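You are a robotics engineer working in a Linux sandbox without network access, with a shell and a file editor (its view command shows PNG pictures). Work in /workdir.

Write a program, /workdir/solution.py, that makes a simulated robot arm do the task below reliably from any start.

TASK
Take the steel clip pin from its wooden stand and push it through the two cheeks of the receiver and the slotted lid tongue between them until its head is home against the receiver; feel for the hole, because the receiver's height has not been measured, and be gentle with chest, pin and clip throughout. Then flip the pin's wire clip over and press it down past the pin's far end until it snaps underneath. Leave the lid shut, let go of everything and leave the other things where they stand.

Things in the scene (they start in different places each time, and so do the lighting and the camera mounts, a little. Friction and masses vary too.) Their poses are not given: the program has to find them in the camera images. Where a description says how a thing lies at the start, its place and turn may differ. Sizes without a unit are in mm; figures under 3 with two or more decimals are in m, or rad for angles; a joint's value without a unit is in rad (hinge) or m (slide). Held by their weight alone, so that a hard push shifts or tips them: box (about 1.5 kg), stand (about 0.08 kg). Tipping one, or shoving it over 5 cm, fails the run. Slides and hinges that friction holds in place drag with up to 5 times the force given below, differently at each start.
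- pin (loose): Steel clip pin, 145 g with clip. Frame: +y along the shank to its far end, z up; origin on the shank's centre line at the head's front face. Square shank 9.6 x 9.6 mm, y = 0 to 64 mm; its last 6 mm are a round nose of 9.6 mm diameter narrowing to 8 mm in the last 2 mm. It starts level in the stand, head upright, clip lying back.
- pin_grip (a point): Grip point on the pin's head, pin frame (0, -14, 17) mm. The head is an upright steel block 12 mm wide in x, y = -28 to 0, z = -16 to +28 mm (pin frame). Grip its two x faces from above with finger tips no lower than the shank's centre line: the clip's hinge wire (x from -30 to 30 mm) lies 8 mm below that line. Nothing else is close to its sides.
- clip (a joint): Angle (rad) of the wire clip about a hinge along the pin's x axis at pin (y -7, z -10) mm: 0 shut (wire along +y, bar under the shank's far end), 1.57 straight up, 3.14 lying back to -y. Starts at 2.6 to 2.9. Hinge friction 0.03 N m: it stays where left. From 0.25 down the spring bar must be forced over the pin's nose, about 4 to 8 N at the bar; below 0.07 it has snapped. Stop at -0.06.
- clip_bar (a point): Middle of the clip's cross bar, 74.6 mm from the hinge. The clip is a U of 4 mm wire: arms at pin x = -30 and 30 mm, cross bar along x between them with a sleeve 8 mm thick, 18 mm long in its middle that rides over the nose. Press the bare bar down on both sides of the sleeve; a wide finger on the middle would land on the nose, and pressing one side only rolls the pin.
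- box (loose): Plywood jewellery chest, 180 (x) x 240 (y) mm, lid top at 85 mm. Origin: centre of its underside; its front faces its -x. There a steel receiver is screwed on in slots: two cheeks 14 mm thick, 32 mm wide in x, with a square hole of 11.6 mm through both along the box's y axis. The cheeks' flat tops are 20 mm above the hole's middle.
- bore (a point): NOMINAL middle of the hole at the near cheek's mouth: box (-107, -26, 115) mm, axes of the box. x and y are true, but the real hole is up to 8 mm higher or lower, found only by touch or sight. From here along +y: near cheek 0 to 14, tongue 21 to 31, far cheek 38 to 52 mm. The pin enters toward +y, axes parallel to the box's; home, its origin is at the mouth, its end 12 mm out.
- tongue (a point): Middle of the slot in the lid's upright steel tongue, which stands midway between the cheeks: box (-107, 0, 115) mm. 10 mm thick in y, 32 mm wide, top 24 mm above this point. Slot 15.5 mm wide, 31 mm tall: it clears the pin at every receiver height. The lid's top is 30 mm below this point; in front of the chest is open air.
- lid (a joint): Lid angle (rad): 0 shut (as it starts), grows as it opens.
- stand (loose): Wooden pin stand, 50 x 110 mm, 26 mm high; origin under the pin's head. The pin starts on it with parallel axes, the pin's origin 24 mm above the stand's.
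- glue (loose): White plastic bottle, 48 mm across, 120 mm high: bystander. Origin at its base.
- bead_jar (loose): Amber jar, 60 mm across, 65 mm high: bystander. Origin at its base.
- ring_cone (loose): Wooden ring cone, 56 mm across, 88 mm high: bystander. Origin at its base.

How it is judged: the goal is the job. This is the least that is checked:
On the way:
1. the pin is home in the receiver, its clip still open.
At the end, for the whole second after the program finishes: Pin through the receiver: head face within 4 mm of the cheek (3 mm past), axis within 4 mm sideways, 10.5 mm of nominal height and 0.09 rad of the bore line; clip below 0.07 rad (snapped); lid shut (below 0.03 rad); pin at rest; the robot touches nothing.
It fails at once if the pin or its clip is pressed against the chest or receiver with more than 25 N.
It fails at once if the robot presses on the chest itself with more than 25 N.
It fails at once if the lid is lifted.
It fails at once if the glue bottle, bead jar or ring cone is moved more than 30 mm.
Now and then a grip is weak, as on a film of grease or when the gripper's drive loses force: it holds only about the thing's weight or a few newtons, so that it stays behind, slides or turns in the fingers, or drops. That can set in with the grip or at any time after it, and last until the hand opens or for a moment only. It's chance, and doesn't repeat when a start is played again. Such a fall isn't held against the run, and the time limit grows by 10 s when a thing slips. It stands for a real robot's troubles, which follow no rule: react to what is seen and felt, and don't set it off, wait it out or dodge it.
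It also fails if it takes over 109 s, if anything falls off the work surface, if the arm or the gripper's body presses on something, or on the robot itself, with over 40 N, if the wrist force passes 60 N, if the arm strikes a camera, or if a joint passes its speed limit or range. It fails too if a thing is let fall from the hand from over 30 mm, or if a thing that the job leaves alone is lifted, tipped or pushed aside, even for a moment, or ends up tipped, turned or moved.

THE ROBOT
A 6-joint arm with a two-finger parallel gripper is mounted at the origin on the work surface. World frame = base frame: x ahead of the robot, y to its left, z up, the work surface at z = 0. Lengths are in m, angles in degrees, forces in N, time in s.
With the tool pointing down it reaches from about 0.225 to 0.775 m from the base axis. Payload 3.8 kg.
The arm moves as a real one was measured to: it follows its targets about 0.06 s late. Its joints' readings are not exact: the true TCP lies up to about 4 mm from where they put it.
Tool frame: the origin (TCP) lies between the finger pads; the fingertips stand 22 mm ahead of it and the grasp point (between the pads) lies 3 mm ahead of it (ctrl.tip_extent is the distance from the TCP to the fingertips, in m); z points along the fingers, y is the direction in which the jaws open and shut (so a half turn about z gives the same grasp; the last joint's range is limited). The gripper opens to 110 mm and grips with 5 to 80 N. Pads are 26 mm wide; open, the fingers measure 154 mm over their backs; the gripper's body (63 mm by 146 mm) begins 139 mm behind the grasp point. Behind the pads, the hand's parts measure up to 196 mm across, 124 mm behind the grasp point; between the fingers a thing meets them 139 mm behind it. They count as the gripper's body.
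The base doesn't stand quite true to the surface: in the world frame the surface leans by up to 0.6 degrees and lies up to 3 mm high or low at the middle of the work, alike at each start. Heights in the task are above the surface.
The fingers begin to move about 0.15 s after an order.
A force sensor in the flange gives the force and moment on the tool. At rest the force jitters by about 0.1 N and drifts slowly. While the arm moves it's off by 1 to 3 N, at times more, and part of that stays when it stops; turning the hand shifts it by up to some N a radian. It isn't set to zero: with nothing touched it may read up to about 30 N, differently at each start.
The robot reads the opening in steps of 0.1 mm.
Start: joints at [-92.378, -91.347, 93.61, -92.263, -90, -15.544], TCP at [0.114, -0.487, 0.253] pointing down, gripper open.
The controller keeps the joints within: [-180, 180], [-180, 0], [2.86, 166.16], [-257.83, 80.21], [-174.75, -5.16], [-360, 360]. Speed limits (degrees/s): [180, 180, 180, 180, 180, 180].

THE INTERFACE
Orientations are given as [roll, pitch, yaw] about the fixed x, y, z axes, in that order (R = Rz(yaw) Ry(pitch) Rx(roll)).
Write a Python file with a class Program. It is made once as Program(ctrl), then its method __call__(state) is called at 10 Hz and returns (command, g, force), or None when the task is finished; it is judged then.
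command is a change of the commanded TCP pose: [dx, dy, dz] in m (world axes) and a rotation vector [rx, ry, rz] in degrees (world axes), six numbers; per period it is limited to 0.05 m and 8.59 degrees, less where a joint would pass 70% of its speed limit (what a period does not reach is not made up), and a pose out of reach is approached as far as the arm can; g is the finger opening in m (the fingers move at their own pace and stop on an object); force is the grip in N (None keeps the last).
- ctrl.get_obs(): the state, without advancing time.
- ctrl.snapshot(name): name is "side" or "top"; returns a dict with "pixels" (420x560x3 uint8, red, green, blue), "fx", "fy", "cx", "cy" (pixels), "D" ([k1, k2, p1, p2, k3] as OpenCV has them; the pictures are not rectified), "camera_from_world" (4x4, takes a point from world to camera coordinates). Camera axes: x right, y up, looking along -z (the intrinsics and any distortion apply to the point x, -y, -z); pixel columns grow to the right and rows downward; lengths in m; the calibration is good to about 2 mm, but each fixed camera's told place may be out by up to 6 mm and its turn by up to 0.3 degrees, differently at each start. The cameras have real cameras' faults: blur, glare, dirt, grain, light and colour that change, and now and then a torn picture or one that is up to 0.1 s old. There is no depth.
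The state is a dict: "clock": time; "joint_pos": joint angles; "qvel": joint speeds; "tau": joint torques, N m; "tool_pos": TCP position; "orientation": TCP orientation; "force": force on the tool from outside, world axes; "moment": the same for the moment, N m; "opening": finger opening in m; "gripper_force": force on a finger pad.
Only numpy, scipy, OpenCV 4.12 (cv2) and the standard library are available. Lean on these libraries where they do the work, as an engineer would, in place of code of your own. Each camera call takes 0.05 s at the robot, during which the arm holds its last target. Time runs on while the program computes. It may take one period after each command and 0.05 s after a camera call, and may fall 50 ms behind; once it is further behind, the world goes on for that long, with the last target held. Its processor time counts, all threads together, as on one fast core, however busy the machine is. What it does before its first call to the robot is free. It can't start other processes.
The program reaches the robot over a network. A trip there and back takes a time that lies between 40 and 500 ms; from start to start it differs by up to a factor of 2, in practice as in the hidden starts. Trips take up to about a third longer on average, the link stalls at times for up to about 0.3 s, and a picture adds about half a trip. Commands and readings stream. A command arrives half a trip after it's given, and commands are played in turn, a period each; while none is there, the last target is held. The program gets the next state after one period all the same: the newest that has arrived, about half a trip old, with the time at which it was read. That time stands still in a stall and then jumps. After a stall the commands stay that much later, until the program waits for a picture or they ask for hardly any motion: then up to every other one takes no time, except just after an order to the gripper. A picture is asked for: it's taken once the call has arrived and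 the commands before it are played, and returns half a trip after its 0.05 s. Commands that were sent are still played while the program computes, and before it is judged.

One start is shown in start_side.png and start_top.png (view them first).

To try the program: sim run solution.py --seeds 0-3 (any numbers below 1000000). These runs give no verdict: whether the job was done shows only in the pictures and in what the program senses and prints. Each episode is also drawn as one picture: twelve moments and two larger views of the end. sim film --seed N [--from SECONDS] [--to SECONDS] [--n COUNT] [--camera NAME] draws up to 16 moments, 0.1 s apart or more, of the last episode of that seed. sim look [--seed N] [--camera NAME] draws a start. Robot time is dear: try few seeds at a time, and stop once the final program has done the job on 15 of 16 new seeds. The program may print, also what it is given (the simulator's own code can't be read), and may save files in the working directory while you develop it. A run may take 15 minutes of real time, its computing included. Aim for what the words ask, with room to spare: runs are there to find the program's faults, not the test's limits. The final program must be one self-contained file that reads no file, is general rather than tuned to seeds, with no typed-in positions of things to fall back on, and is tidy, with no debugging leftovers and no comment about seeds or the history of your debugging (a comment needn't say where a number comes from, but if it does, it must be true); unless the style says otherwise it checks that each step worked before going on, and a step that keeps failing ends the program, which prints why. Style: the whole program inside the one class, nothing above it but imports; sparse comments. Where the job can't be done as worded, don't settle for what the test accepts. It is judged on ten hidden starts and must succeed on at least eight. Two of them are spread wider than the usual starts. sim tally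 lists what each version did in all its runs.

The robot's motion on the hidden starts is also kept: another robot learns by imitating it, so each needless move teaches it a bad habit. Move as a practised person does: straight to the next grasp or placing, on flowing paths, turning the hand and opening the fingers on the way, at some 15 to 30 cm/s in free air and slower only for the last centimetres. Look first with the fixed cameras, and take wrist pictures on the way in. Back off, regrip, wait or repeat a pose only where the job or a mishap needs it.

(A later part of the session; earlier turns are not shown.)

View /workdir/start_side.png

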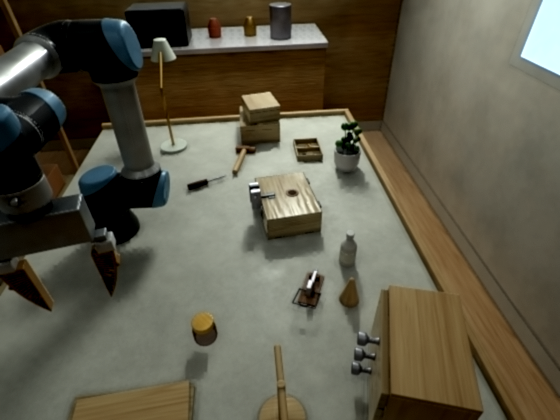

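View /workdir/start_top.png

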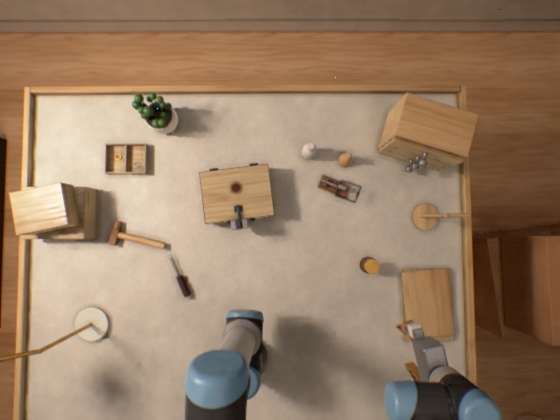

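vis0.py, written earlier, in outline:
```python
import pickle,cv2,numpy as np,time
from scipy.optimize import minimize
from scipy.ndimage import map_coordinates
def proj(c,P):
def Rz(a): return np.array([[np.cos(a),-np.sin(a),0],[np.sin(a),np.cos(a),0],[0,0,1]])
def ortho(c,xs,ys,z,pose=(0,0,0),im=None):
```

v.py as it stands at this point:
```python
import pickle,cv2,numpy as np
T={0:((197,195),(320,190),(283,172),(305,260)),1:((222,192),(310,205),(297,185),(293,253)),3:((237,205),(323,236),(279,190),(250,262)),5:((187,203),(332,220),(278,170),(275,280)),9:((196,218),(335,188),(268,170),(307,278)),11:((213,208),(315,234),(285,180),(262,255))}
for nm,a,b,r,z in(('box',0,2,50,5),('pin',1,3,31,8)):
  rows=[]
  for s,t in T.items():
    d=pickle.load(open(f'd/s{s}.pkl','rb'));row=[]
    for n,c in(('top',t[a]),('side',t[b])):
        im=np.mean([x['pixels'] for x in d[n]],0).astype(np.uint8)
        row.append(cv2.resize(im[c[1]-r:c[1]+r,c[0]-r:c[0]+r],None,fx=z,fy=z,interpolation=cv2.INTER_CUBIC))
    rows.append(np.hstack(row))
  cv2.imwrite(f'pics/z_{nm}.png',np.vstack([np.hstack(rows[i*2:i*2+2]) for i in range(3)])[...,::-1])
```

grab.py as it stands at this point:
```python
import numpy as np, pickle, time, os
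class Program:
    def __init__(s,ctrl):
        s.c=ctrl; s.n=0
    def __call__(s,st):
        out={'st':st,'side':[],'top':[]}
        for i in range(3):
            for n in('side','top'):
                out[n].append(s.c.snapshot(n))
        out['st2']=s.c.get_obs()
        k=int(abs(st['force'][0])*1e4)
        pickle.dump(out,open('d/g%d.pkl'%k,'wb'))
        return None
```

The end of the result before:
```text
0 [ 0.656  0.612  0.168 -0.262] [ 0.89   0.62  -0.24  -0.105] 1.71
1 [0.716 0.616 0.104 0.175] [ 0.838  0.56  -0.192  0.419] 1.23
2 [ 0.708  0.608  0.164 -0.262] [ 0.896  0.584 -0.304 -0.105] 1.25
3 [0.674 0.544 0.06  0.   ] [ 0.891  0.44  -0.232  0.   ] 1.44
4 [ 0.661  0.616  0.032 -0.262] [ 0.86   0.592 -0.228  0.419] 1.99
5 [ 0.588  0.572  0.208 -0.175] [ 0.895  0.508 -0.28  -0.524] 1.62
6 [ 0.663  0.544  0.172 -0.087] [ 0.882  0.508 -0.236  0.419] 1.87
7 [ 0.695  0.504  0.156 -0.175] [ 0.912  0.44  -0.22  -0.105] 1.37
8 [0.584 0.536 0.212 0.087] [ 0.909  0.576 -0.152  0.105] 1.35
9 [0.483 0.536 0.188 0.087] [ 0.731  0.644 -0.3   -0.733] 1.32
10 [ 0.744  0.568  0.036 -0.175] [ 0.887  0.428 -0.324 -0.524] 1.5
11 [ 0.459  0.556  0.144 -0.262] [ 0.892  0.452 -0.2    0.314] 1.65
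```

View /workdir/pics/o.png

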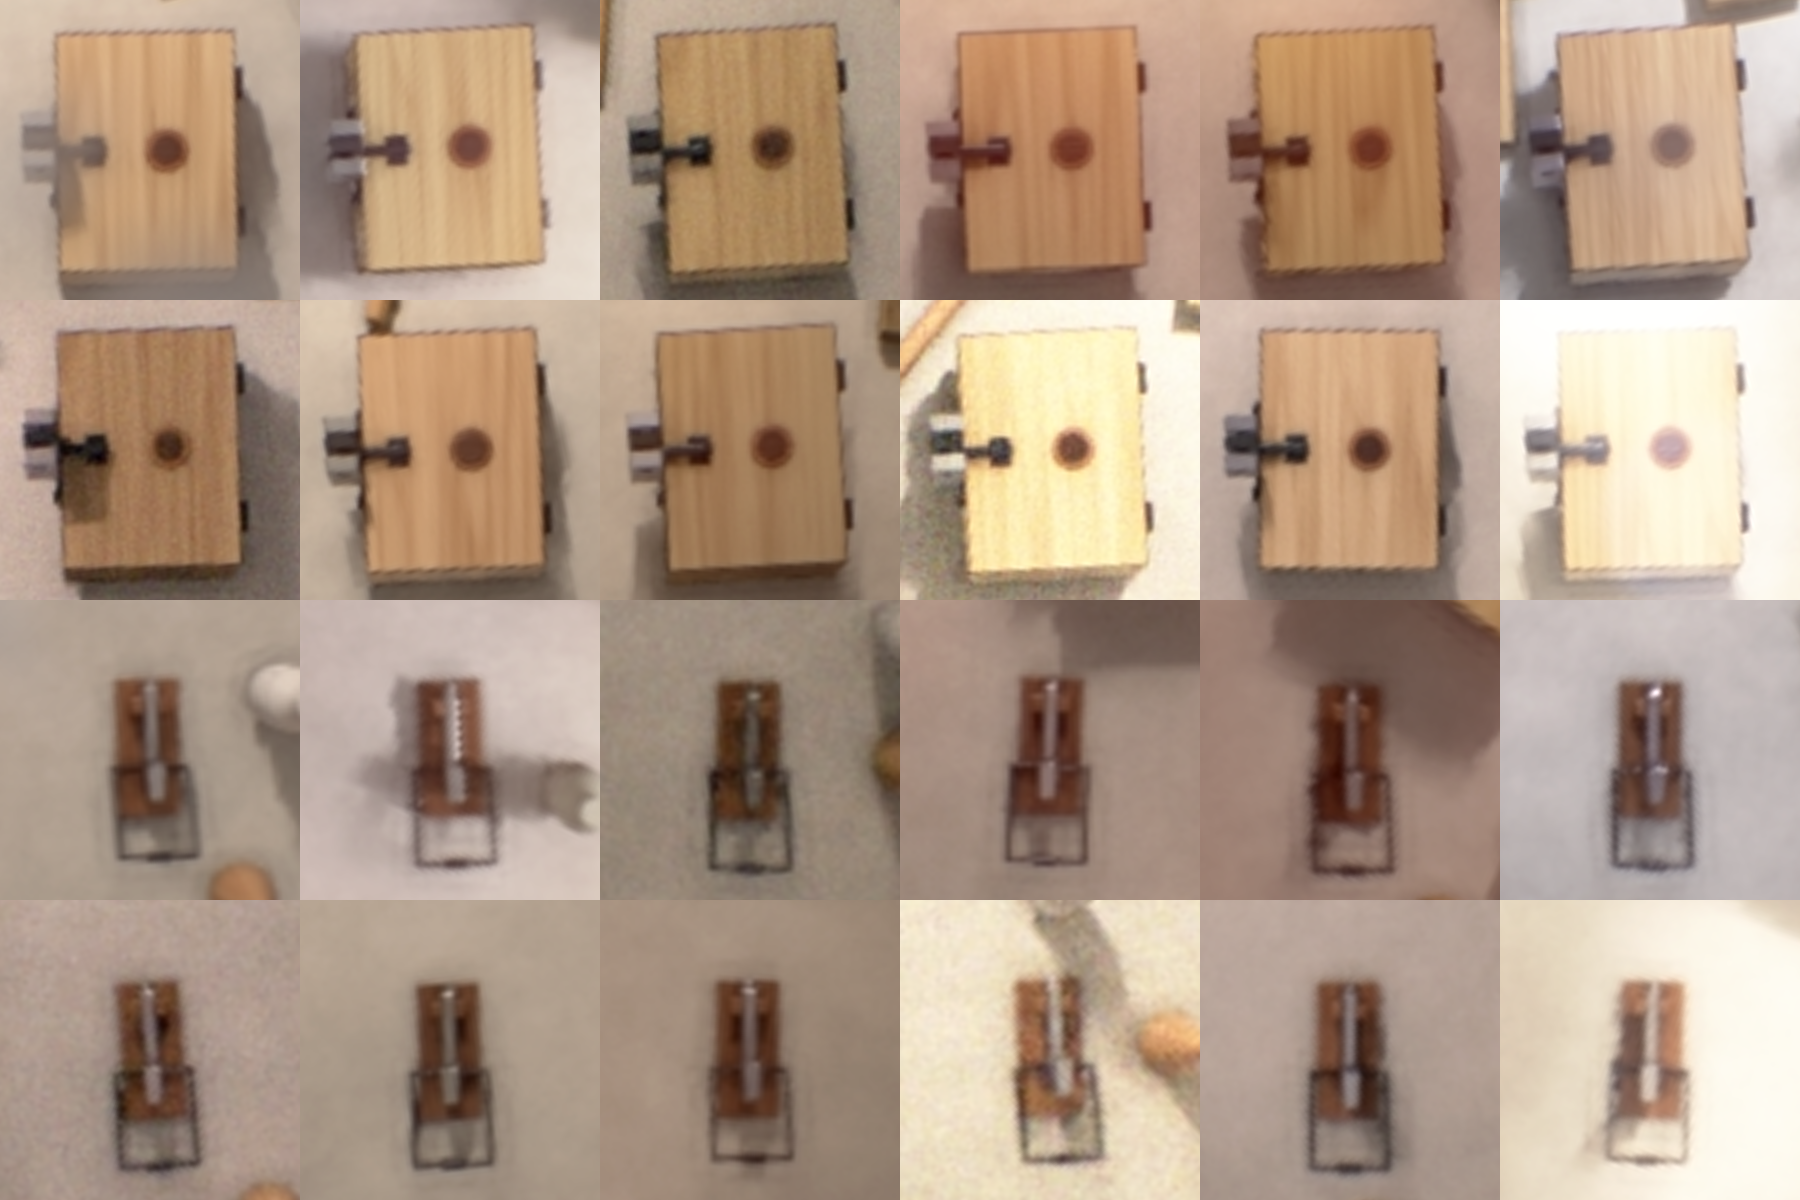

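```bash
cd /workdir; cat > vis1.py <<'E'
from vis0 import *
def segs(corners,n=14):
    a,b=np.array(corners[:-1],float),np.array(corners[1:],float)
    t=np.linspace(.08,.92,n)[None,:,None]
    return (a[:,None]+t*(b-a)[:,None]).reshape(-1,3),np.repeat(b-a,n,0)
def prep(c):
    return cv2.GaussianBlur(np.log(c['pixels'].astype('f4')+20),(0,0),.6)
def across(c,L,P,D,w):
    u=proj(c,P);t=proj(c,P+1e-2*D)-u;n=t[:,::-1]*[1,-1]/np.linalg.norm(t,axis=1)[:,None]
    q=u[None]+np.array([-w,0,w])[:,None,None]*n
    return np.stack([map_coordinates(L[...,k],[q[...,1],q[...,0]],order=1) for k in range(3)],-1)
def edge(c,L,P,D):
    a=across(c,L,P,D,.8);g=a[2]-a[0];m=g.mean(1,keepdims=True)
    return np.sqrt(np.sqrt(m[:,0]**2+9*((g-m)**2).sum(1))+.02).mean()
def ridge(c,L,P,D):
    a=across(c,L,P,D,1.6).mean(2);return np.tanh(2*((a[0]+a[2])/2-a[1])).mean()
def rect(x,y0,y1,z): return [(-x,y0,z),(x,y0,z),(x,y1,z),(-x,y1,z),(-x,y0,z)]
def place(p,P,D): R=Rz(p[2]);return P@R.T+[p[0],p[1],0],D@R.T
LID=segs(rect(.09,-.12,.12,.085),30)
def boxs(c,L,p): return edge(c,L,*place(p,*LID))
def wire(th):
    y,z=-.007+.0746*np.cos(th),.014+.0746*np.sin(th)
    return segs([(-.03,-.007,.014),(-.03,y,z),(.03,y,z),(.03,-.007,.014),(-.03,-.007,.014)])
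def opt(f,p,sc,spread):
    import itertools
    sc=np.array(sc);p=np.array(p)
    G=[p+sc*np.array(k) for k in itertools.product(*[range(-s,s+1) for s in spread])]
    p=max(G,key=f)
    r=minimize(lambda v:-f(p+v*sc),np.zeros(len(p)),method='Nelder-Mead',options=dict(initial_simplex=np.vstack([np.zeros(len(p)),.5*np.eye(len(p))]),xatol=.02,fatol=1e-4))
    return p+r.x*sc,-r.fun
if __name__=='__main__':
  np.set_printoptions(precision=1,suppress=True,linewidth=200);V=[]
  for s in range(12):
    d=pickle.load(open(f'd/s{s}.pkl','rb'));c=d['top'][0];e=d['side'][0];L=prep(c);M=prep(e)
    b=find(c,.085,[(-.09,.09,-.12,.12,(0,1)),(0,.04,-.02,.02,(-1,1)),(-.123,-.04,-.01,.01,(-1,0))],.144,np.radians(np.arange(-45,46,5)))
    p=find(c,.01,[(-.025,.025,-.055,.055,(-1,1)),(-.005,.005,-.045,.05,(-.3,.2))],.072,np.radians(np.arange(-60,61,6)))
    bt,f1=opt(lambda q:boxs(c,L,q),b[1:],[.003,.003,.025],[1,1,2])
    bs,f2=opt(lambda q:boxs(e,M,q),bt,[.004,.005,.02],[3,4,0])
    p0=np.array(p[1:]);p0[:2]-=Rz(p0[2])[:2,1]*.013
    B=segs(rect(.025,-.055,.055,.008))
    st,_=opt(lambda q:edge(c,L,*place(q,*B)),p[1:],[.003,.003,.04],[1,1,1])
    wt,f3=opt(lambda q:ridge(c,L,*place(q,*wire(q[3]))),[*p0,2.75],[.003,.003,.04,.1],[1,1,1,1])
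    ss,_=opt(lambda q:edge(e,M,*place(q,*B)),st,[.003,.004,.04],[4,4,0])
    ws,f4=opt(lambda q:ridge(e,M,*place(q,*wire(q[3]))),wt+[*(ss-st)[:2],0,0],[.003,.003,.04,.07],[1,1,0,2])
    k=np.array([1e3,1e3,57.3])
    print(s,'box s-t',(bs-bt)*k,'stand s-t',(ss-st)*k,'wire s-t',(ws-wt)[:3]*k,'off top',(Rz(-st[2])@(st-wt[:3]))*k,'side',(Rz(-st[2])@(ss-ws[:3]))*k,'th %.2f %.2f'%(wt[3],ws[3]),'%.2f %.2f %.2f %.2f'%(f1,f2,f3,f4))
E
python3 vis1.py
```

```text
0 box s-t [-8.5 -6.6  1.1] stand s-t [-7.2 -9.2 -1. ] wire s-t [-7.5 -3.2  0.7] off top [-2.  10.3  0.2] side [-1.2  4.3 -1.5] th 2.56 2.61 0.52 0.63 0.24 0.42
1 box s-t [  4.2 -16.1   0.7] stand s-t [  5.5 -21.   -1.1] wire s-t [  7.  -19.1  -1.4] off top [0.4 8.9 0.3] side [-1.8  7.9  0.6] th 2.83 2.81 0.57 0.61 0.25 0.40
2 box s-t [-4.3 -1.   0.7] stand s-t [-1.1 -0.9  1.2] wire s-t [-2.   0.4 -0. ] off top [-1.9  9.1 -2.4] side [-0.8  8.  -1.3] th 3.01 2.99 0.60 0.60 0.30 0.24
3 box s-t [ 3.2 -8.5 -1.5] stand s-t [  7.4 -10.2   3.3] wire s-t [ -1.3 -13.5   3.1] off top [-2.9 14.7  1.1] side [ 5.7 18.5  1.3] th 2.56 2.59 0.58 0.70 0.24 0.39
4 box s-t [-0.1 -4.7  0.3] stand s-t [  1.2 -11.5   5.4] wire s-t [-2.4 -7.2  3.3] off top [-4.8  8.9  1. ] side [-3.   3.6  3.1] th 3.02 2.83 0.58 0.71 0.24 0.32
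5 box s-t [-2.5  3.4  0.4] stand s-t [-0.7 -7.9  1.1] wire s-t [ -9.3 -10.6   9.5] off top [-2.4 14.6  2.8] side [ 3.6 21.4 -5.6] th 2.59 2.66 0.55 0.64 0.26 0.31
6 box s-t [5.  0.4 0.3] stand s-t [ 5.3 -0.6  2.6] wire s-t [ 2.6  6.5 -2.3] off top [-3.  13.1 -0.3] side [-3.8  5.4  4.5] th 2.60 2.87 0.65 0.69 0.30 0.34
7 box s-t [-1.1  1.4 -0.3] stand s-t [-1.1 -6.   2.3] wire s-t [ -6.8 -10.3   2.9] off top [-2.  14.2 -0.4] side [ 3.3 19.  -0.9] th 2.54 2.58 0.59 0.55 0.27 0.29
8 box s-t [  4.  -12.5  -0.5] stand s-t [ -1.5 -13.5  -0.3] wire s-t [-0.1 -6.6  1. ] off top [-2.2 11.9  1.3] side [-4.2  5.2 -0.1] th 2.57 2.77 0.61 0.59 0.22 0.33
9 box s-t [-9.8 -4.3 -0.4] stand s-t [-11.1  -8.2  -0.4] wire s-t [-13.1   0.2   3.3] off top [-3.4  9.6  1.5] side [ 3.6  4.6 -2.2] th 2.80 2.85 0.54 0.56 0.33 0.36
10 box s-t [-2.   8.4  0.3] stand s-t [ 4.9  0.9 -4.1] wire s-t [ 6.9 -2.6 -0.6] off top [-1.5  9.5 -1.1] side [-5.  11.5 -4.6] th 3.06 3.19 0.61 0.53 0.29 0.03
11 box s-t [6.8 5.8 0.3] stand s-t [ 8.4 -4.4 -0.7] wire s-t [7.9 0.2 1.2] off top [-1.9  9.4  2.3] side [-2.7  4.9  0.4] th 2.65 2.72 0.40 0.50 0.15 0.27
```

```bash
cd /workdir; cat > vis2.py <<'E'
from vis0 import *
from scipy.optimize import least_squares
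def block(x0,x1,y0,y1,z0,z1,side,top):
    q=lambda z:[(x,y,z) for x in(x0,x1) for y in(y0,y1)]
    return [(side,q(z0)+q(z1)),(top,q(z1))]
def rod(a,b,r,lab):
    o=np.vstack([np.eye(3),-np.eye(3)])*r
    return [(lab,np.vstack([a+o,b+o]))]
def pin(th):
    y,z=-7+74.6*np.cos(th),-10+74.6*np.sin(th);A=np.array
    p=rod(A([-30,-7,-10]),A([30,-7,-10]),2.2,3)+block(-4.8,4.8,0,63,-4.8,4.8,4,5)+block(-6,6,-28,0,-16,28,4,5)
    for s in(-30,30): p+=rod(A([s,-7,-10]),A([s,y,z]),2.2,3)
    return p+rod(A([-30,y,z]),A([30,y,z]),2.2,3)+rod(A([-6,y,z]),A([6,y,z]),4,3)
def stand(th,off=13):
    return block(-25,25,off-55,off+55,0,8,1,2)+[(l,np.array(v)+[0,0,24]) for l,v in pin(th)]
def box(dx=19):
    a=np.linspace(0,6.28,16)
    return block(-90,90,-120,120,3,85,1,2)+[(3,np.c_[dx+21*np.cos(a),21*np.sin(a),a*0+86])]+block(-92,-44,-5,5,85,92,4,4)+block(-66,-42,-13,13,85,88,4,4)+block(-123,-91,12,26,70,135,5,6)+block(-123,-91,-5,5,85,139,4,4)+block(-123,-91,-26,-12,70,135,5,6)
def draw(c,parts,p,lo,size,k=4):
    n=max(l for l,_ in parts)+1
    P=np.vstack([v for _,v in parts])*1e-3@Rz(p[2]).T+[p[0],p[1],0]
    U=np.round(((proj(c,P)-lo+.5)*k-.5)*16).astype('i4')
    im=np.zeros((size[1]*k,size[0]*k),'u1');i=0
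    for l,v in parts:
        cv2.fillConvexPoly(im,cv2.convexHull(U[i:i+len(v)]),l,cv2.LINE_8,4);i+=len(v)
    return np.stack([cv2.GaussianBlur(cv2.resize(cv2.compare(im,l,cv2.CMP_EQ),size,interpolation=cv2.INTER_AREA).astype('f4')/255,(0,0),.7) for l in range(n)],-1)
def fit(c,model,p,sc,k=4):
    p=np.array(p,float);sc=np.array(sc)
    for rnd in range(2):
        U=proj(c,np.vstack([v for _,v in model(p)])*1e-3@Rz(p[2]).T+[p[0],p[1],0])
        lo=np.floor(U.min(0)).astype(int)-8;size=tuple(np.ceil(U.max(0)).astype(int)+8-lo)
        L=np.sqrt(c['pixels'][lo[1]:lo[1]+size[1],lo[0]:lo[0]+size[0]].astype('f4'))
        m=L.mean(2,keepdims=True);L=m+2.5*(L-m)
        hp=lambda a:(cv2.GaussianBlur(a,(0,0),.5)-cv2.GaussianBlur(a,(0,0),2.5))
        M=cv2.dilate((draw(c,model(p),p,lo,size)[...,0]<.5).astype('u1'),np.ones((9,9)))>0
        Y=hp(L)[M]
        def res(v):
            q=p+v*sc;A=hp(draw(c,model(q),q,lo,size,k))[M][:,1:]
            return (Y-A@np.linalg.solve(A.T@A+1e-3*np.eye(A.shape[1]),A.T@Y)).ravel()
        v=np.zeros(len(p))
        for it in range(6):
            r=res(v);J=np.stack([(res(v+.5*e)-res(v-.5*e)) for e in np.eye(len(p))],1)
            w=1/np.sqrt(1+(r/(2*r.std()))**2)
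            d=-np.linalg.lstsq(J*w[:,None],r*w,rcond=None)[0];d=np.clip(1.5*d,-1,1);v+=d
            if abs(d).max()<.04:break
        p=p+v*sc
    fit.im=np.hstack([L.reshape(size[1],size[0],3)**2]);A=draw(c,model(p),p,lo,size);A2=A.reshape(-1,A.shape[2])
    px=c['pixels'][lo[1]:lo[1]+size[1],lo[0]:lo[0]+size[0]]
    fit.im=cv2.resize(np.hstack([px,np.clip(A@np.linalg.lstsq(A2,px.reshape(-1,3),rcond=None)[0],0,255).astype('u1')]),(480,220),interpolation=cv2.INTER_CUBIC)
    return p,1-(r**2).sum()/(Y**2).sum()
if __name__=='__main__':
  np.set_printoptions(precision=1,suppress=True,linewidth=200);V=[]
  for s in range(12):
   for j in (0,1):
    d=pickle.load(open(f'd/s{s}.pkl','rb'));c=d['top'][j];e=d['side'][j];t0=time.process_time()
    b=find(c,.085,[(-.09,.09,-.12,.12,(0,1)),(0,.04,-.02,.02,(-1,1)),(-.123,-.04,-.01,.01,(-1,0))],.144,np.radians(np.arange(-45,46,5)))
    p=find(c,.01,[(-.025,.025,-.055,.055,(-1,1)),(-.005,.005,-.045,.05,(-.3,.2))],.072,np.radians(np.arange(-60,61,6)))
    row=[]
    bt,f1=fit(c,lambda q:box(q[3]),[*b[1:],19],[.003,.003,.025,3]);row.append(fit.im)
    bs,f2=fit(e,lambda q:box(bt[3]),bt[:3],[.003,.005,.025]);row.append(fit.im)
    p0=np.array(p[1:]);p0[:2]-=Rz(p0[2])[:2,1]*.013
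    st,f3=fit(c,lambda q:stand(q[3],q[4]),[*p0,2.75,13],[.003,.003,.05,.1,3]);row.append(fit.im)
    ss,f4=fit(e,lambda q:stand(q[3],q[4]),st+[*(bs[:2]-bt[:2]),0,0,0],[.003,.003,.05,.05,3]);row.append(fit.im)
    k=np.array([1e3,1e3,57.3])
    print(s,bt[:3]*k,'box s-t',(bs-bt[:3])*k,'stand s-t',(ss-st)[:3]*k,'disc %.1f off %.1f %.1f'%(bt[3],st[4],ss[4]),'th %.2f %.2f'%(st[3],ss[3]),'| %.2f %.2f %.2f %.2f'%(f1,f2,f3,f4),round(time.process_time()-t0,1))
    if j==0:V.append(np.hstack(row))
  cv2.imwrite('pics/o.png',np.vstack(V[:7])[...,::-1])
E
OMP_NUM_THREADS=1 python3 vis2.py
```

View /workdir/pics/o.png

```text
0 [609.  166.5 -14.6] box s-t [-8.1 -5.3  0.5] stand s-t [-6.7 -6.4  0.3] disc 18.4 off 8.0 11.8 th 2.61 2.59 | 0.29 0.35 0.82 0.66 0.8
0 [609.  166.4 -14.6] box s-t [-8.1 -5.3  0.6] stand s-t [-6.7 -6.7  0.1] disc 18.5 off 8.1 12.1 th 2.61 2.59 | 0.29 0.35 0.82 0.65 0.9
1 [615.1 105.3  12.7] box s-t [  6.4 -17.   -6.9] stand s-t [  4.5 -20.2   0.5] disc 19.3 off 10.9 8.4 th 2.74 2.78 | 0.53 0.18 0.84 0.59 1.3
1 [615.1 105.2  12.7] box s-t [  6.4 -16.9  -7.1] stand s-t [  4.7 -19.9   0.4] disc 19.2 off 9.3 7.2 th 2.79 2.79 | 0.52 0.18 0.84 0.59 1.2
2 [610.9 163.  -12.3] box s-t [-3.9  0.2  1.9] stand s-t [-1.3  1.7 -0.2] disc 18.8 off 9.4 7.2 th 2.78 2.79 | 0.40 0.29 0.82 0.70 0.8
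2 [610.9 163.2 -12.2] box s-t [-3.9  0.2  1.8] stand s-t [-1.4  2.  -0.1] disc 18.9 off 9.6 7.1 th 2.79 2.80 | 0.40 0.29 0.80 0.71 0.8
3 [545.9  58.5   2.1] box s-t [ 2.4 -4.  -2.6] stand s-t [ 2.2 -3.6  0.1] disc 18.9 off 7.3 8.7 th 2.93 2.92 | 0.36 0.34 0.82 0.61 0.8
3 [546.   58.4   1.9] box s-t [ 2.3 -3.7 -2.3] stand s-t [ 2.1 -3.9  0.2] disc 18.8 off 7.3 9.1 th 2.90 2.92 | 0.35 0.34 0.82 0.61 0.9
4 [617.2  31.2 -12.8] box s-t [-0.1 -3.9  0.9] stand s-t [ 1.9 -5.3  0.7] disc 18.4 off 8.5 8.3 th 2.81 2.83 | 0.43 0.53 0.82 0.64 0.9
4 [617.2  31.1 -12.8] box s-t [-0.1 -3.9  0.8] stand s-t [ 1.8 -5.6  0.7] disc 18.4 off 8.5 6.3 th 2.79 2.83 | 0.44 0.51 0.82 0.64 1.0
5 [575.2 209.   -6.3] box s-t [-2.4  1.2  0.4] stand s-t [ 0.5 -4.1  0.3] disc 19.0 off 8.8 8.2 th 2.90 2.87 | 0.29 0.51 0.84 0.57 1.0
5 [575.2 209.   -6.3] box s-t [-2.5  1.1  0.4] stand s-t [ 0.3 -4.2  0.3] disc 19.0 off 8.5 8.2 th 2.93 2.86 | 0.29 0.51 0.84 0.56 1.0
6 [544.5 173.5  -4. ] box s-t [5.3 0.4 0.7] stand s-t [4.6 0.4 0.4] disc 21.2 off 8.4 9.5 th 3.11 3.21 | 0.39 0.42 0.80 0.30 1.1
6 [544.4 173.7  -3.9] box s-t [5.6 0.1 0.6] stand s-t [ 5.2 -0.8  0.3] disc 18.9 off 7.8 10.7 th 3.09 3.19 | 0.40 0.41 0.81 0.29 1.0
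7 [505.8 153.4  -7.9] box s-t [-2.9 -1.7  1.9] stand s-t [-2.9 -1.4 -0.1] disc 18.6 off 8.8 7.9 th 2.76 2.72 | 0.37 0.43 0.81 0.65 1.0
7 [505.8 153.4  -8. ] box s-t [-2.9 -1.7  1.9] stand s-t [-2.9 -1.3 -0.2] disc 18.6 off 8.7 7.8 th 2.77 2.72 | 0.37 0.43 0.81 0.66 0.9
8 [538.4 214.1   7.8] box s-t [ -1.4 -13.   -1.1] stand s-t [-1.9 -9.4  0.2] disc 18.5 off 7.7 5.7 th 2.70 2.65 | 0.46 0.50 0.86 0.78 0.8
8 [538.4 214.1   7.8] box s-t [ -1.5 -12.9  -1.1] stand s-t [-1.9 -9.3  0. ] disc 18.6 off 7.7 5.6 th 2.70 2.65 | 0.46 0.50 0.86 0.78 1.0
9 [538.7 187.1   6.9] box s-t [-12.9  -3.7  -0.1] stand s-t [-10.6  -2.6   0. ] disc 20.4 off 8.5 8.1 th 2.83 2.85 | 0.51 0.51 0.81 0.77 1.0
9 [538.8 187.1   6.9] box s-t [-12.9  -3.7  -0.1] stand s-t [-10.6  -2.7  -0.2] disc 19.7 off 8.3 8.0 th 2.84 2.85 | 0.50 0.51 0.81 0.77 1.1
10 [567.9  34.8 -10.6] box s-t [-2.7  7.4  0.5] stand s-t [-0.7  5.8  0.4] disc 18.2 off 10.5 7.0 th 2.71 2.83 | 0.39 0.48 0.83 0.77 1.1
10 [567.9  34.9 -10.7] box s-t [-2.7  7.4  0.4] stand s-t [-1.2  5.2  0.4] disc 18.4 off 9.7 7.1 th 2.75 2.83 | 0.39 0.49 0.83 0.77 1.0
11 [556.8 143.2 -13.4] box s-t [5.1 0.9 1.3] stand s-t [ 8.1 -1.1  0.2] disc 18.7 off 7.8 10.1 th 2.70 2.67 | 0.41 0.52 0.81 0.79 0.9
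11 [556.9 143.4 -13.3] box s-t [4.9 0.6 1.3] stand s-t [ 8.  -0.3  0.1] disc 18.7 off 8.0 9.4 th 2.70 2.68 | 0.39 0.51 0.82 0.79 1.0
```

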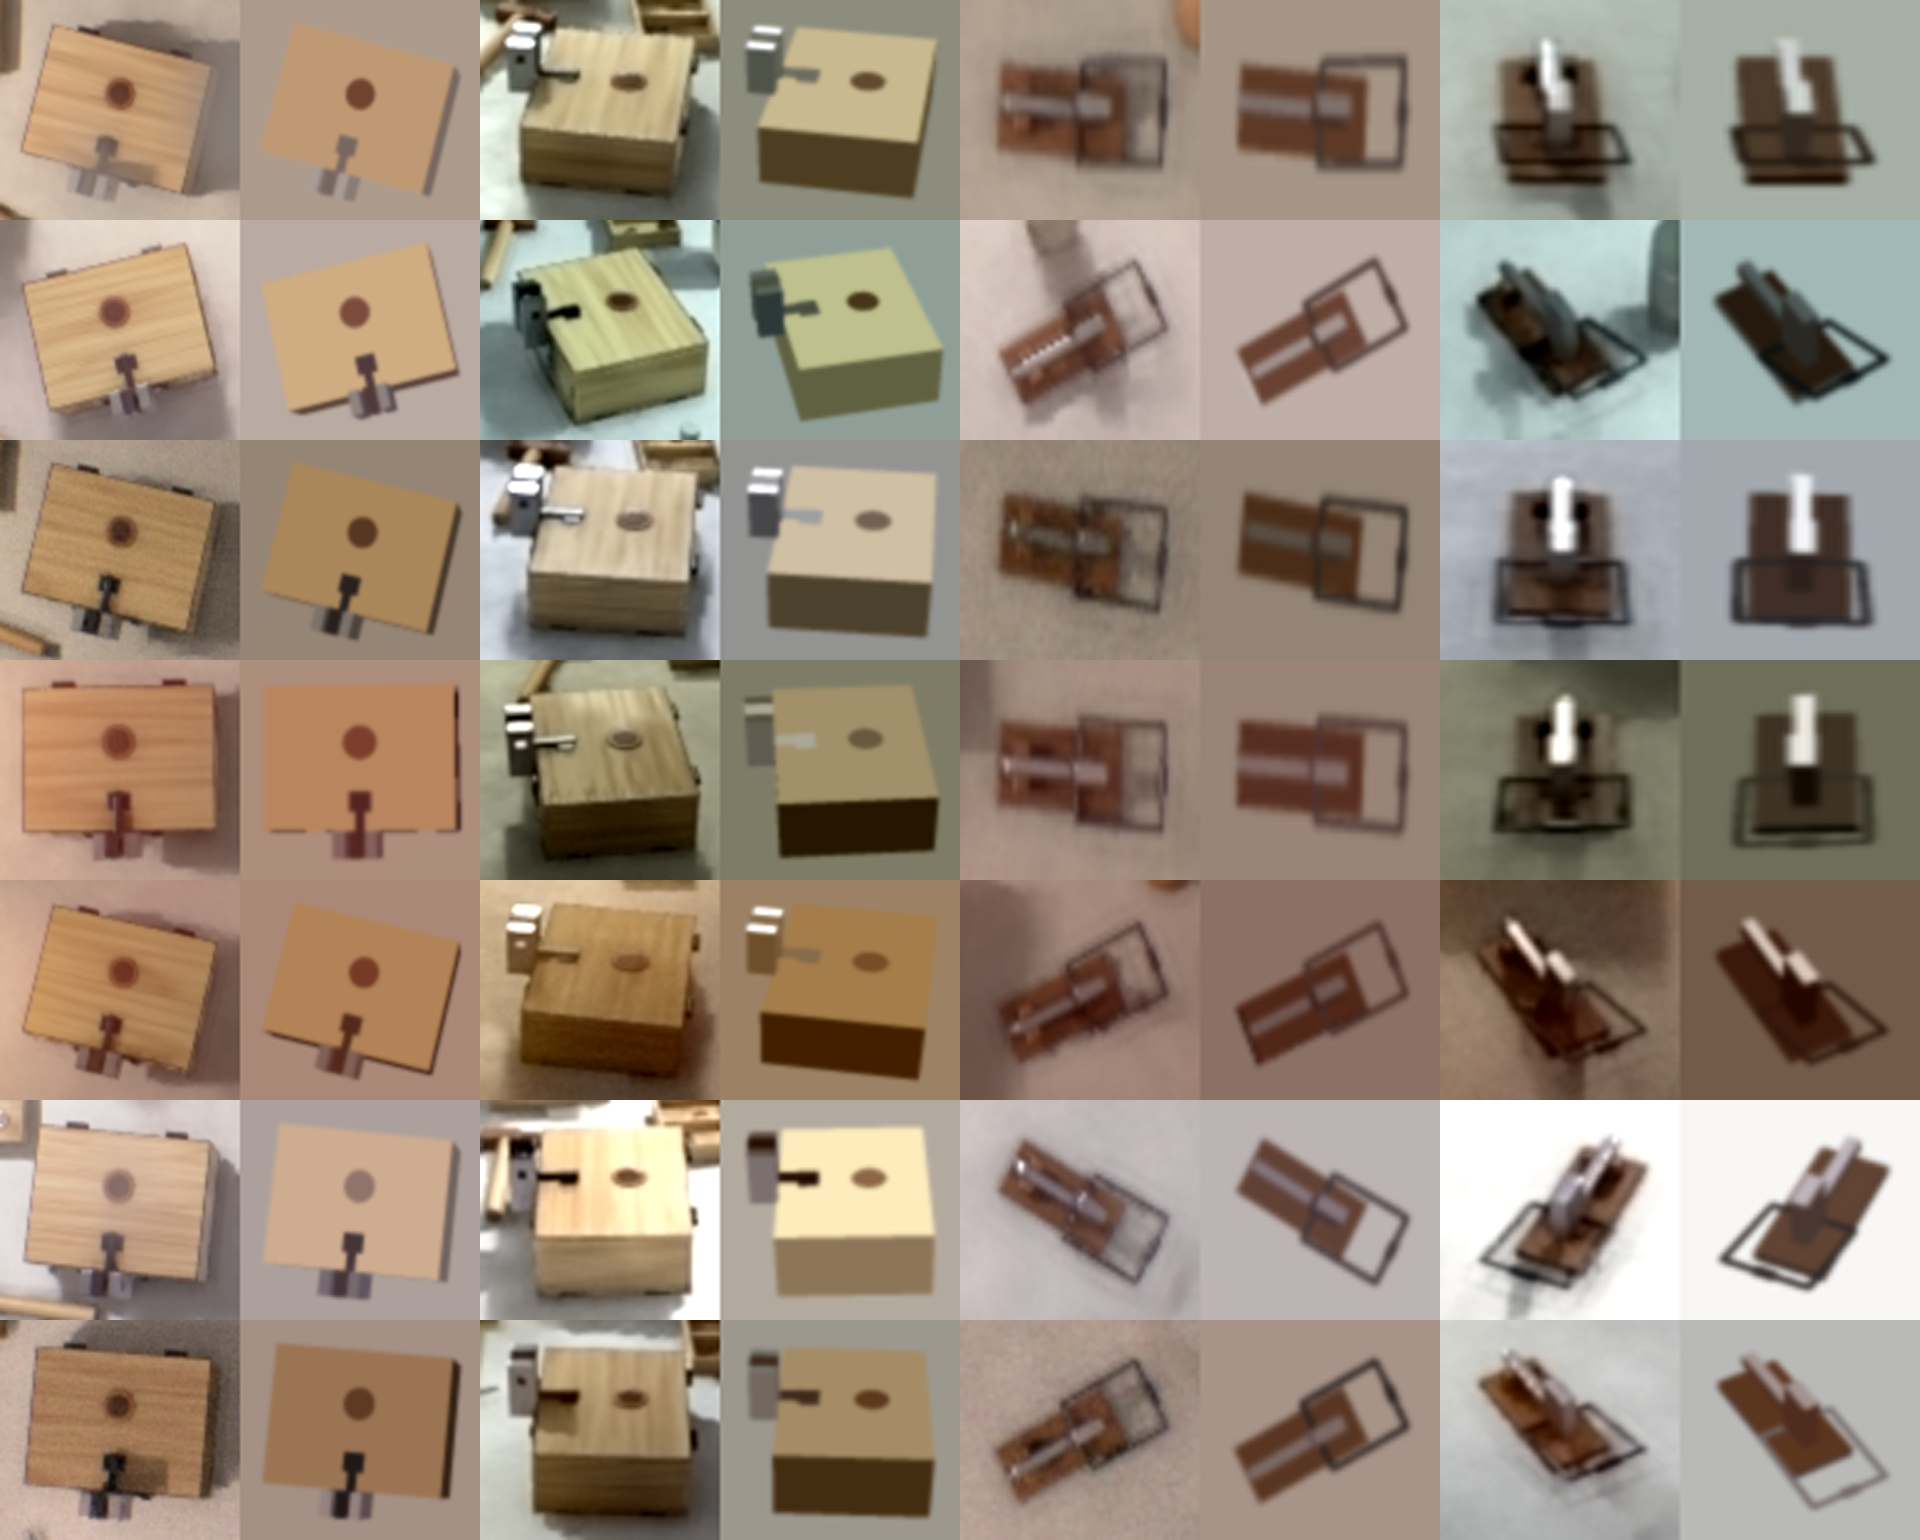

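```bash
cd /workdir; cat > solution.py <<'E'
import cv2
import numpy as np
from scipy.optimize import minimize_scalar
from scipy.spatial.transform import Rotation


class Program:
    """Lengths are in mm, angles in rad. A hand pose is (x, y, z, yaw, lean) of the finger tips."""

    DOWN = Rotation.from_euler("xyz", [180, 0, 90], degrees=True)
    MOUTH = np.array([-107.0, -26.0, 115.0])
    GRIP = np.array([0.0, -16.0, 4.0])

    def __init__(self, ctrl):
        cv2.setNumThreads(1)
        self.ctrl = ctrl
        self.tip = np.array([0, 0, ctrl.tip_extent * 1e3])
        self.steps = self.job()
        self.pose = None
        self.opening, self.squeeze = 110.0, 60.0

    def __call__(self, state):
        turn = Rotation.from_euler("xyz", state["orientation"], degrees=True)
        self.state = state
        self.at = state["tool_pos"] * 1e3 + turn.apply(self.tip)
        if self.pose is None:
            self.pose = np.r_[self.at, (turn * self.DOWN.inv()).as_euler("ZYX")[0], 0.0]
            self.sent = state["tool_pos"] * 1e3, turn
        try:
            next(self.steps)
        except StopIteration:
            return None
        except RuntimeError as error:
            print("Stopped:", error)
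            return None
        turn = Rotation.from_euler("ZX", self.pose[3:]) * self.DOWN
        tcp = self.pose[:3] - turn.apply(self.tip)
        command = np.r_[(tcp - self.sent[0]) * 1e-3, (turn * self.sent[1].inv()).as_rotvec(degrees=True)]
        self.sent = tcp, turn
        return command, self.opening * 1e-3, self.squeeze

    # Geometry and vision

    @staticmethod
    def rz(yaw):
        c, s = np.cos(yaw), np.sin(yaw)
        return np.array([[c, -s, 0], [s, c, 0], [0, 0, 1]])

    def place(self, frame, points):
        return np.asarray(points, float) @ self.rz(frame[3]).T + frame[:3]

    @staticmethod
    def project(cam, points):
        t = cam["camera_from_world"]
        q = (points @ t[:3, :3].T + t[:3, 3] * 1e3) * [1, -1, -1]
        x, y = q[..., 0] / q[..., 2], q[..., 1] / q[..., 2]
        r = x * x + y * y
        k1, k2, p1, p2, k3 = cam["D"]
        s = 1 + r * (k1 + r * (k2 + r * k3))
        return np.stack([cam["fx"] * (x * s + 2 * p1 * x * y + p2 * (r + 2 * x * x)) + cam["cx"],
                         cam["fy"] * (y * s + p1 * (r + 2 * y * y) + 2 * p2 * x * y) + cam["cy"]], -1)

    def plan_view(self, cam, frame, xs, ys):
        x, y = np.meshgrid(xs, ys)
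        uv = self.project(cam, self.place(frame, np.stack([x, y, 0 * x], -1))).astype(np.float32)
        image = cv2.remap(cam["pixels"].astype(np.float32), uv, None, cv2.INTER_CUBIC,
                          borderMode=cv2.BORDER_REPLICATE)
        return np.log(np.maximum(image, 0) + 10)

    def search(self, cam, z, patches, half, yaws):
        """Best match on the plane z of a pattern of (x0, x1, y0, y1, (brightness, redness)) patches."""
        xs, ys = np.arange(150.0, 950, 4), np.arange(-620.0, 560, 4)
        view = self.plan_view(cam, np.array([0, 0, z, 0]), xs, ys)
        channels = view.mean(2), view[..., 0] - view[..., 2]
        x, y = np.meshgrid(*[np.arange(-half, half + 1, 2.0)] * 2)
        found = []
        for yaw in yaws:
            u, v = np.cos(yaw) * x + np.sin(yaw) * y, np.cos(yaw) * y - np.sin(yaw) * x
            pattern = np.zeros(x.shape + (2,), np.float32)
            for x0, x1, y0, y1, value in patches:
                pattern[(u > x0) & (u < x1) & (v > y0) & (v < y1)] = value
            patterns = cv2.split(cv2.GaussianBlur(pattern, (0, 0), 1.2)[::2, ::2])
            score = sum(cv2.matchTemplate(c, p, cv2.TM_CCOEFF_NORMED) for c, p in zip(channels, patterns))
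            _, best, _, (i, j) = cv2.minMaxLoc(score)
            found.append((best, xs[i] + half, ys[j] + half, 0.0, yaw))
        return np.array(max(found)[1:])

    @staticmethod
    def block(x0, x1, y0, y1, z0, z1, side, top):
        corners = np.array([(x, y, z) for z in (z0, z1) for x in (x0, x1) for y in (y0, y1)], float)
        return [(side, corners), (top, corners[4:])]

    @staticmethod
    def rod(a, b, radius, shade):
        ball = np.vstack([np.eye(3), -np.eye(3)]) * radius
        return [(shade, np.vstack([ball + a, ball + b]))]

    @staticmethod
    def bar(angle):
        return np.array([0, -7 + 74.6 * np.cos(angle), -10 + 74.6 * np.sin(angle)])

    def pin_model(self, angle):
        """A model is a list of (shade, convex part), painted in order."""
        hinge, bar, x = np.array([0, -7, -10]), self.bar(angle), np.array([30, 0, 0])
        return (self.rod(hinge - x, hinge + x, 2.2, 1) + self.block(-4.8, 4.8, 0, 63, -4.8, 4.8, 2, 3)
                + self.block(-6, 6, -28, 0, -16, 28, 2, 3) + self.rod(hinge - x, bar - x, 2.2, 1)
                + self.rod(hinge + x, bar + x, 2.2, 1) + self.rod(bar - x, bar + x, 2.2, 1)
                + self.rod(bar - x / 5, bar + x / 5, 4, 1))

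    def stand_model(self, angle):
        return self.block(-25, 25, -47, 63, -24, -16, 4, 5) + self.pin_model(angle)

    def chest_model(self, rise):
        a = np.linspace(0, 2 * np.pi, 16)
        inlay = np.c_[18.6 + 21 * np.cos(a), 21 * np.sin(a), 86 + 0 * a]
        return (self.block(-90, 90, -120, 120, 3, 85, 1, 2) + [(3, inlay)]
                + self.block(-92, -44, -5, 5, 85, 92, 4, 4) + self.block(-66, -42, -13, 13, 85, 88, 4, 4)
                + self.block(-123, -91, 12, 26, 70 + rise, 135 + rise, 5, 6)
                + self.block(-123, -91, -5, 5, 85, 139, 4, 4)
                + self.block(-123, -91, -26, -12, 70 + rise, 135 + rise, 5, 6))

    def render(self, cam, parts, frame, corner, size):
        uv = self.project(cam, self.place(frame, np.vstack([p for _, p in parts])))
        uv = np.round(((uv - corner + 0.5) * 4 - 0.5) * 16).astype(np.int32)
        image, i = np.zeros((size[1] * 4, size[0] * 4), np.uint8), 0
        for shade, points in parts:
            cv2.fillConvexPoly(image, cv2.convexHull(uv[i:i + len(points)]), shade, cv2.LINE_8, 4)
            i += len(points)
        return np.dstack([cv2.resize(cv2.compare(image, s, cv2.CMP_EQ), size, interpolation=cv2.INTER_AREA)
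                          for s in sorted({s for s, _ in parts})]).astype(np.float32) / 255

    def fit(self, cam, model, start, steps, reach=0):
        """Match model(*shape) at a frame to the picture; start = frame + shape, a zero step fixes an entry.

        Returns the entries and the share of the picture's detail that the model explains.
        """
        def detail(image, blur):
            return (cv2.GaussianBlur(image, (0, 0), blur)
                    - cv2.GaussianBlur(image, (0, 0), 2.5)).reshape(image.shape[:2] + (-1,))

        def residual(q):
            a = detail(self.render(cam, model(*q[4:]), q, corner, size), 0.85)[near]
            return (seen - a @ np.linalg.solve(a.T @ a + 1e-3 * np.eye(a.shape[1]), a.T @ seen)).ravel()

        p, moves = np.array(start, float), np.diag(steps)[np.flatnonzero(steps)]
        for sweep in (reach, 0):
            uv = self.project(cam, self.place(p, np.vstack([v for _, v in model(*p[4:])])))
            corner = np.floor(uv.min(0)).astype(int) - 8 - sweep
            size = tuple(np.ceil(uv.max(0)).astype(int) + 8 + sweep - corner)
            image = np.sqrt(cv2.getRectSubPix(cam["pixels"], size, corner + (np.array(size) - 1) / 2,
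                                              patchType=cv2.CV_32F))
            image = 2.5 * image - 1.5 * image.mean(2, keepdims=True)
            shape = self.render(cam, model(*p[4:]), p, corner, size).sum(2) > 0.5
            near = cv2.dilate(shape.astype(np.uint8), np.ones((9 + 2 * sweep,) * 2)) > 0
            seen = detail(image, 0.5)[near]
            grid = range(-sweep, sweep + 1, 2) if sweep else [0]
            p = min((p + i * moves[0] + j * moves[1] for i in grid for j in grid),
                    key=lambda q: np.sum(residual(q) ** 2))
            for _ in range(6):
                r = residual(p)
                slope = np.stack([residual(p + m / 2) - residual(p - m / 2) for m in moves], 1)
                weight = 1 / np.hypot(1, r / (2 * r.std()))
                move = np.clip(-1.5 * np.linalg.lstsq(slope * weight[:, None], r * weight, rcond=None)[0], -1, 1)
                p = p + move @ moves
                if np.abs(move).max() < 0.04:
                    break
        return p, 1 - np.sum(r ** 2) / np.sum(seen ** 2)

    def lid_yaw(self, cam, chest):
        """The yaw at which the lid's four edges are sharpest when averaged along their length."""
        def blur(yaw):
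            frame, total, across = np.r_[chest[:2], 85, yaw], 0, np.arange(-8.0, 8.1)
            along_x, along_y = np.arange(-84.0, 85, 2), np.r_[-114.0:-44:2, 46.0:115:2]
            for sign in (-1, 1):
                for strip in (self.plan_view(cam, frame, sign * 90 + across, along_y).mean(0),
                              self.plan_view(cam, frame, along_x, sign * 120 + across).mean(1)):
                    slope = np.diff(strip, axis=0) * np.hanning(len(across) + 1)[1:-1, None] ** 0.25
                    total -= np.log(np.sum(slope ** 2) + 1e-3)
            return total

        yaw = min(chest[3] + np.arange(-0.07, 0.071, 0.01), key=blur)
        return minimize_scalar(blur, bounds=(yaw - 0.01, yaw + 0.01), options={"xatol": 2e-4}).x

    def triangulate(self, cams, points):
        """The point nearest to the cameras' rays through points, held towards their known height."""
        a, b = np.diag([0, 0, 8.0]), np.array([0, 0, 8.0 * points[0][2]])
        for cam, point in zip(cams, points):
            ray = point[:3] - np.linalg.inv(cam["camera_from_world"])[:3, 3] * 1e3
            across = np.eye(3) - np.outer(ray, ray) / (ray @ ray)
            a, b = a + across, b + across @ point[:3]
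        return np.linalg.solve(a, b)

    def survey(self):
        top, side = self.ctrl.snapshot("top"), self.ctrl.snapshot("side")
        chest = self.search(top, 85, [(-90, 90, -120, 120, (0, 1)), (0, 40, -20, 20, (-1, 1)),
                                      (-123, -40, -10, 10, (-1, 0))], 144, np.radians(np.arange(-50, 51, 5)))
        chest[3] = self.lid_yaw(top, chest)
        ct, q1 = self.fit(top, self.chest_model, np.r_[chest, 0], [3, 3, 0, 0, 0])
        ct[3] = self.lid_yaw(top, ct)
        pin = self.search(top, 10, [(-25, 25, -55, 55, (-1, 1)), (-5, 5, -45, 50, (-0.3, 0.2))], 72,
                          np.radians(np.arange(-72, 73, 6)))
        pt, q2 = self.fit(top, self.stand_model, np.r_[self.place(pin, [0, -8, 24]), pin[3], 2.75], [3, 3, 0, 0.05, 0])
        ps, q3 = self.fit(side, self.stand_model, pt, [3, 4, 0, 0, 0.05], reach=6)
        cs, q4 = self.fit(side, self.chest_model, ct + np.r_[ps[:2] - pt[:2], 0, 0, 0], [3, 5, 0, 0, 4], reach=2)
        self.dbg = ct, cs, pt, ps, (q1, q2, q3, q4), self.lid_yaw(side, cs)
        self.chest = np.r_[self.triangulate((top, side), (ct[:3] + [0, 0, 85], cs[:3] + [0, 0, 85]))[:2], 0, ct[3]]
        self.pin = np.r_[self.triangulate((top, side), (pt, ps))[:2], 24, pt[3], ps[4]]

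    # Motion

    def hand(self, frame, point, lean=0.0):
        return np.r_[self.place(frame, point), frame[3], lean]

    def path(self, stops, blend=30.0):
        """Poses, a period apart, along rounded legs to each (pose, speed) stop."""
        scale = np.array([1, 1, 1, 220, 220])
        knots = np.array([self.pose] + [pose for pose, _ in stops]) * scale
        points, limits = [], []
        for a, b, (_, speed) in zip(knots, knots[1:], stops):
            n = max(int(np.linalg.norm(b - a) * 2), 1)
            points.extend(np.linspace(a, b, n, endpoint=False))
            limits.extend([speed] * n)
        points, limits = np.array(points + [knots[-1]]), np.array(limits + [0.0])
        n = min(int(blend), len(points) - 1)
        padded = np.pad(points, ((n, n), (0, 0)), "reflect", reflect_type="odd")
        points = cv2.blur(padded, (1, 2 * n + 1))[n:n + len(points)]
        s = np.r_[0, np.cumsum(np.linalg.norm(np.diff(points, axis=0), axis=1) + 1e-9)]
        limits[0], accel = 0, 500
        v2 = np.minimum(np.minimum.accumulate(limits ** 2 - 2 * accel * s) + 2 * accel * s,
                        np.minimum.accumulate((limits ** 2 + 2 * accel * s)[::-1])[::-1] - 2 * accel * s)
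        v = np.sqrt(np.maximum(v2, 4))
        t = np.r_[0, np.cumsum(2 * np.diff(s) / (v[1:] + v[:-1]))]
        ticks = np.linspace(0, t[-1], int(t[-1] / 0.1) + 2)[1:]
        return np.stack([np.interp(ticks, t, column) for column in points.T], 1) / scale

    def glide(self, *stops, blend=30.0):
        for self.pose in self.path(stops, blend):
            yield

    def wait(self, periods):
        for _ in range(periods):
            yield

    def job(self):
        yield
E
cat > mk.py <<'E'
import sys
# dev wrapper: solution + logging + optional override file
src=open('solution.py').read().replace('class Program:','class Base:')
ov=open(sys.argv[1]).read() if len(sys.argv)>1 else ''
open('dev.py','w').write(src+'''
import pickle,inspect
class Ctl:
    def __init__(s,c,o): s.c=c;s.o=o;s.tip_extent=c.tip_extent;s.get_obs=c.get_obs
    def snapshot(s,n):
        r=s.c.snapshot(n);s.o.pics.append((n,s.o.state['clock'],s.o.pose.copy(),s.o.opening,r));return r
class Program(Base):
    def __init__(s,c):
        s.pics=[];s.log=[];s.id=None;super().__init__(Ctl(c,s))
    def __call__(s,st):
        try: r=super().__call__(st)
        except BaseException:
            s.save();raise
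        g=s.steps;names=[]
        while g is not None and hasattr(g,'gi_code'): names.append(g.gi_code.co_name);g=g.gi_yieldfrom
        s.log.append((dict(st),s.at.copy(),s.pose.copy(),s.opening,'/'.join(names[1:])))
        if s.id is None: s.id=int(abs(s.pics[0][4]['camera_from_world'][0,3])*1e6);print('log',s.id)
        if r is None or len(s.log)%40==0: s.save()
        return r
    def save(s):
        pickle.dump(dict(log=s.log,pics=s.pics,chest=getattr(s,'chest',None)),open('d/r%s.pkl'%s.id,'wb'))
'''+ov)
E
cat > tv.py <<'E'
import pickle,numpy as np,time,solution
np.set_printoptions(precision=2,suppress=True,linewidth=200)
class C:
    tip_extent=.022
    def snapshot(s,n): return d[n][0]
for s in range(12):
    d=pickle.load(open(f'd/s{s}.pkl','rb'));p=solution.Program(C());t=time.process_time();p.survey()
    ct,cs,pt,ps,q,y=p.dbg
    print(s,int(abs(d['top'][0]['camera_from_world'][0,3])*1e6),'yaw %.2f %.2f'%(ct[3]*57.3,y*57.3),(cs-ct)[[0,1,4]],(ps-pt)[:2],'th %.2f'%ps[4],np.array(q),round(time.process_time()-t,2))
E
OMP_NUM_THREADS=1 python3 tv.py
```

```text
0 111150 yaw -13.95 -13.35 [-8.39 -7.04  4.7 ] [-6.91 -6.34] th 2.65 [0.28 0.8  0.58 0.4 ] 0.85
1 89328 yaw 12.84 12.11 [  5.14 -19.5   -5.64] [  4.76 -20.01] th 2.78 [0.52 0.83 0.59 0.6 ] 0.78
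2 123394 yaw -12.05 -11.26 [-3.87  0.65 -2.58] [-1.32  1.54] th 2.79 [0.4  0.82 0.71 0.27] 0.63
3 101017 yaw 1.86 1.71 [ 1.46 -6.1  -8.58] [ 2.16 -2.99] th 2.76 [0.34 0.81 0.63 0.42] 0.81
4 101185 yaw -12.19 -12.12 [-0.31 -4.7   0.56] [ 1.79 -5.57] th 2.82 [0.43 0.81 0.63 0.53] 0.73
5 103851 yaw -6.18 -6.47 [-2.61  1.46 -5.12] [ 1.02 -3.61] th 2.87 [0.29 0.82 0.56 0.52] 0.83
6 124725 yaw -3.46 -4.45 [ 5.51 -0.94  9.13] [3.58 3.09] th 2.86 [0.38 0.79 0.53 0.47] 0.87
7 106551 yaw -8.08 -7.85 [-2.47 -0.65 -4.56] [-2.87 -0.99] th 2.72 [0.37 0.81 0.64 0.43] 0.8
8 136269 yaw 7.86 7.94 [ -1.98 -13.34   2.45] [-1.82 -9.54] th 2.65 [0.46 0.86 0.78 0.51] 0.83
9 92765 yaw 7.76 7.89 [-13.09  -5.24   3.6 ] [-9.76 -1.93] th 2.85 [0.49 0.79 0.76 0.53] 0.88
10 131607 yaw -10.37 -9.93 [-2.68  7.36 -0.47] [-1.41  4.99] th 2.84 [0.39 0.83 0.77 0.48] 0.94
11 89312 yaw -13.72 -13.25 [ 5.    1.95 -4.67] [ 7.81 -0.33] th 2.69 [0.41 0.8  0.79 0.53] 0.79
```

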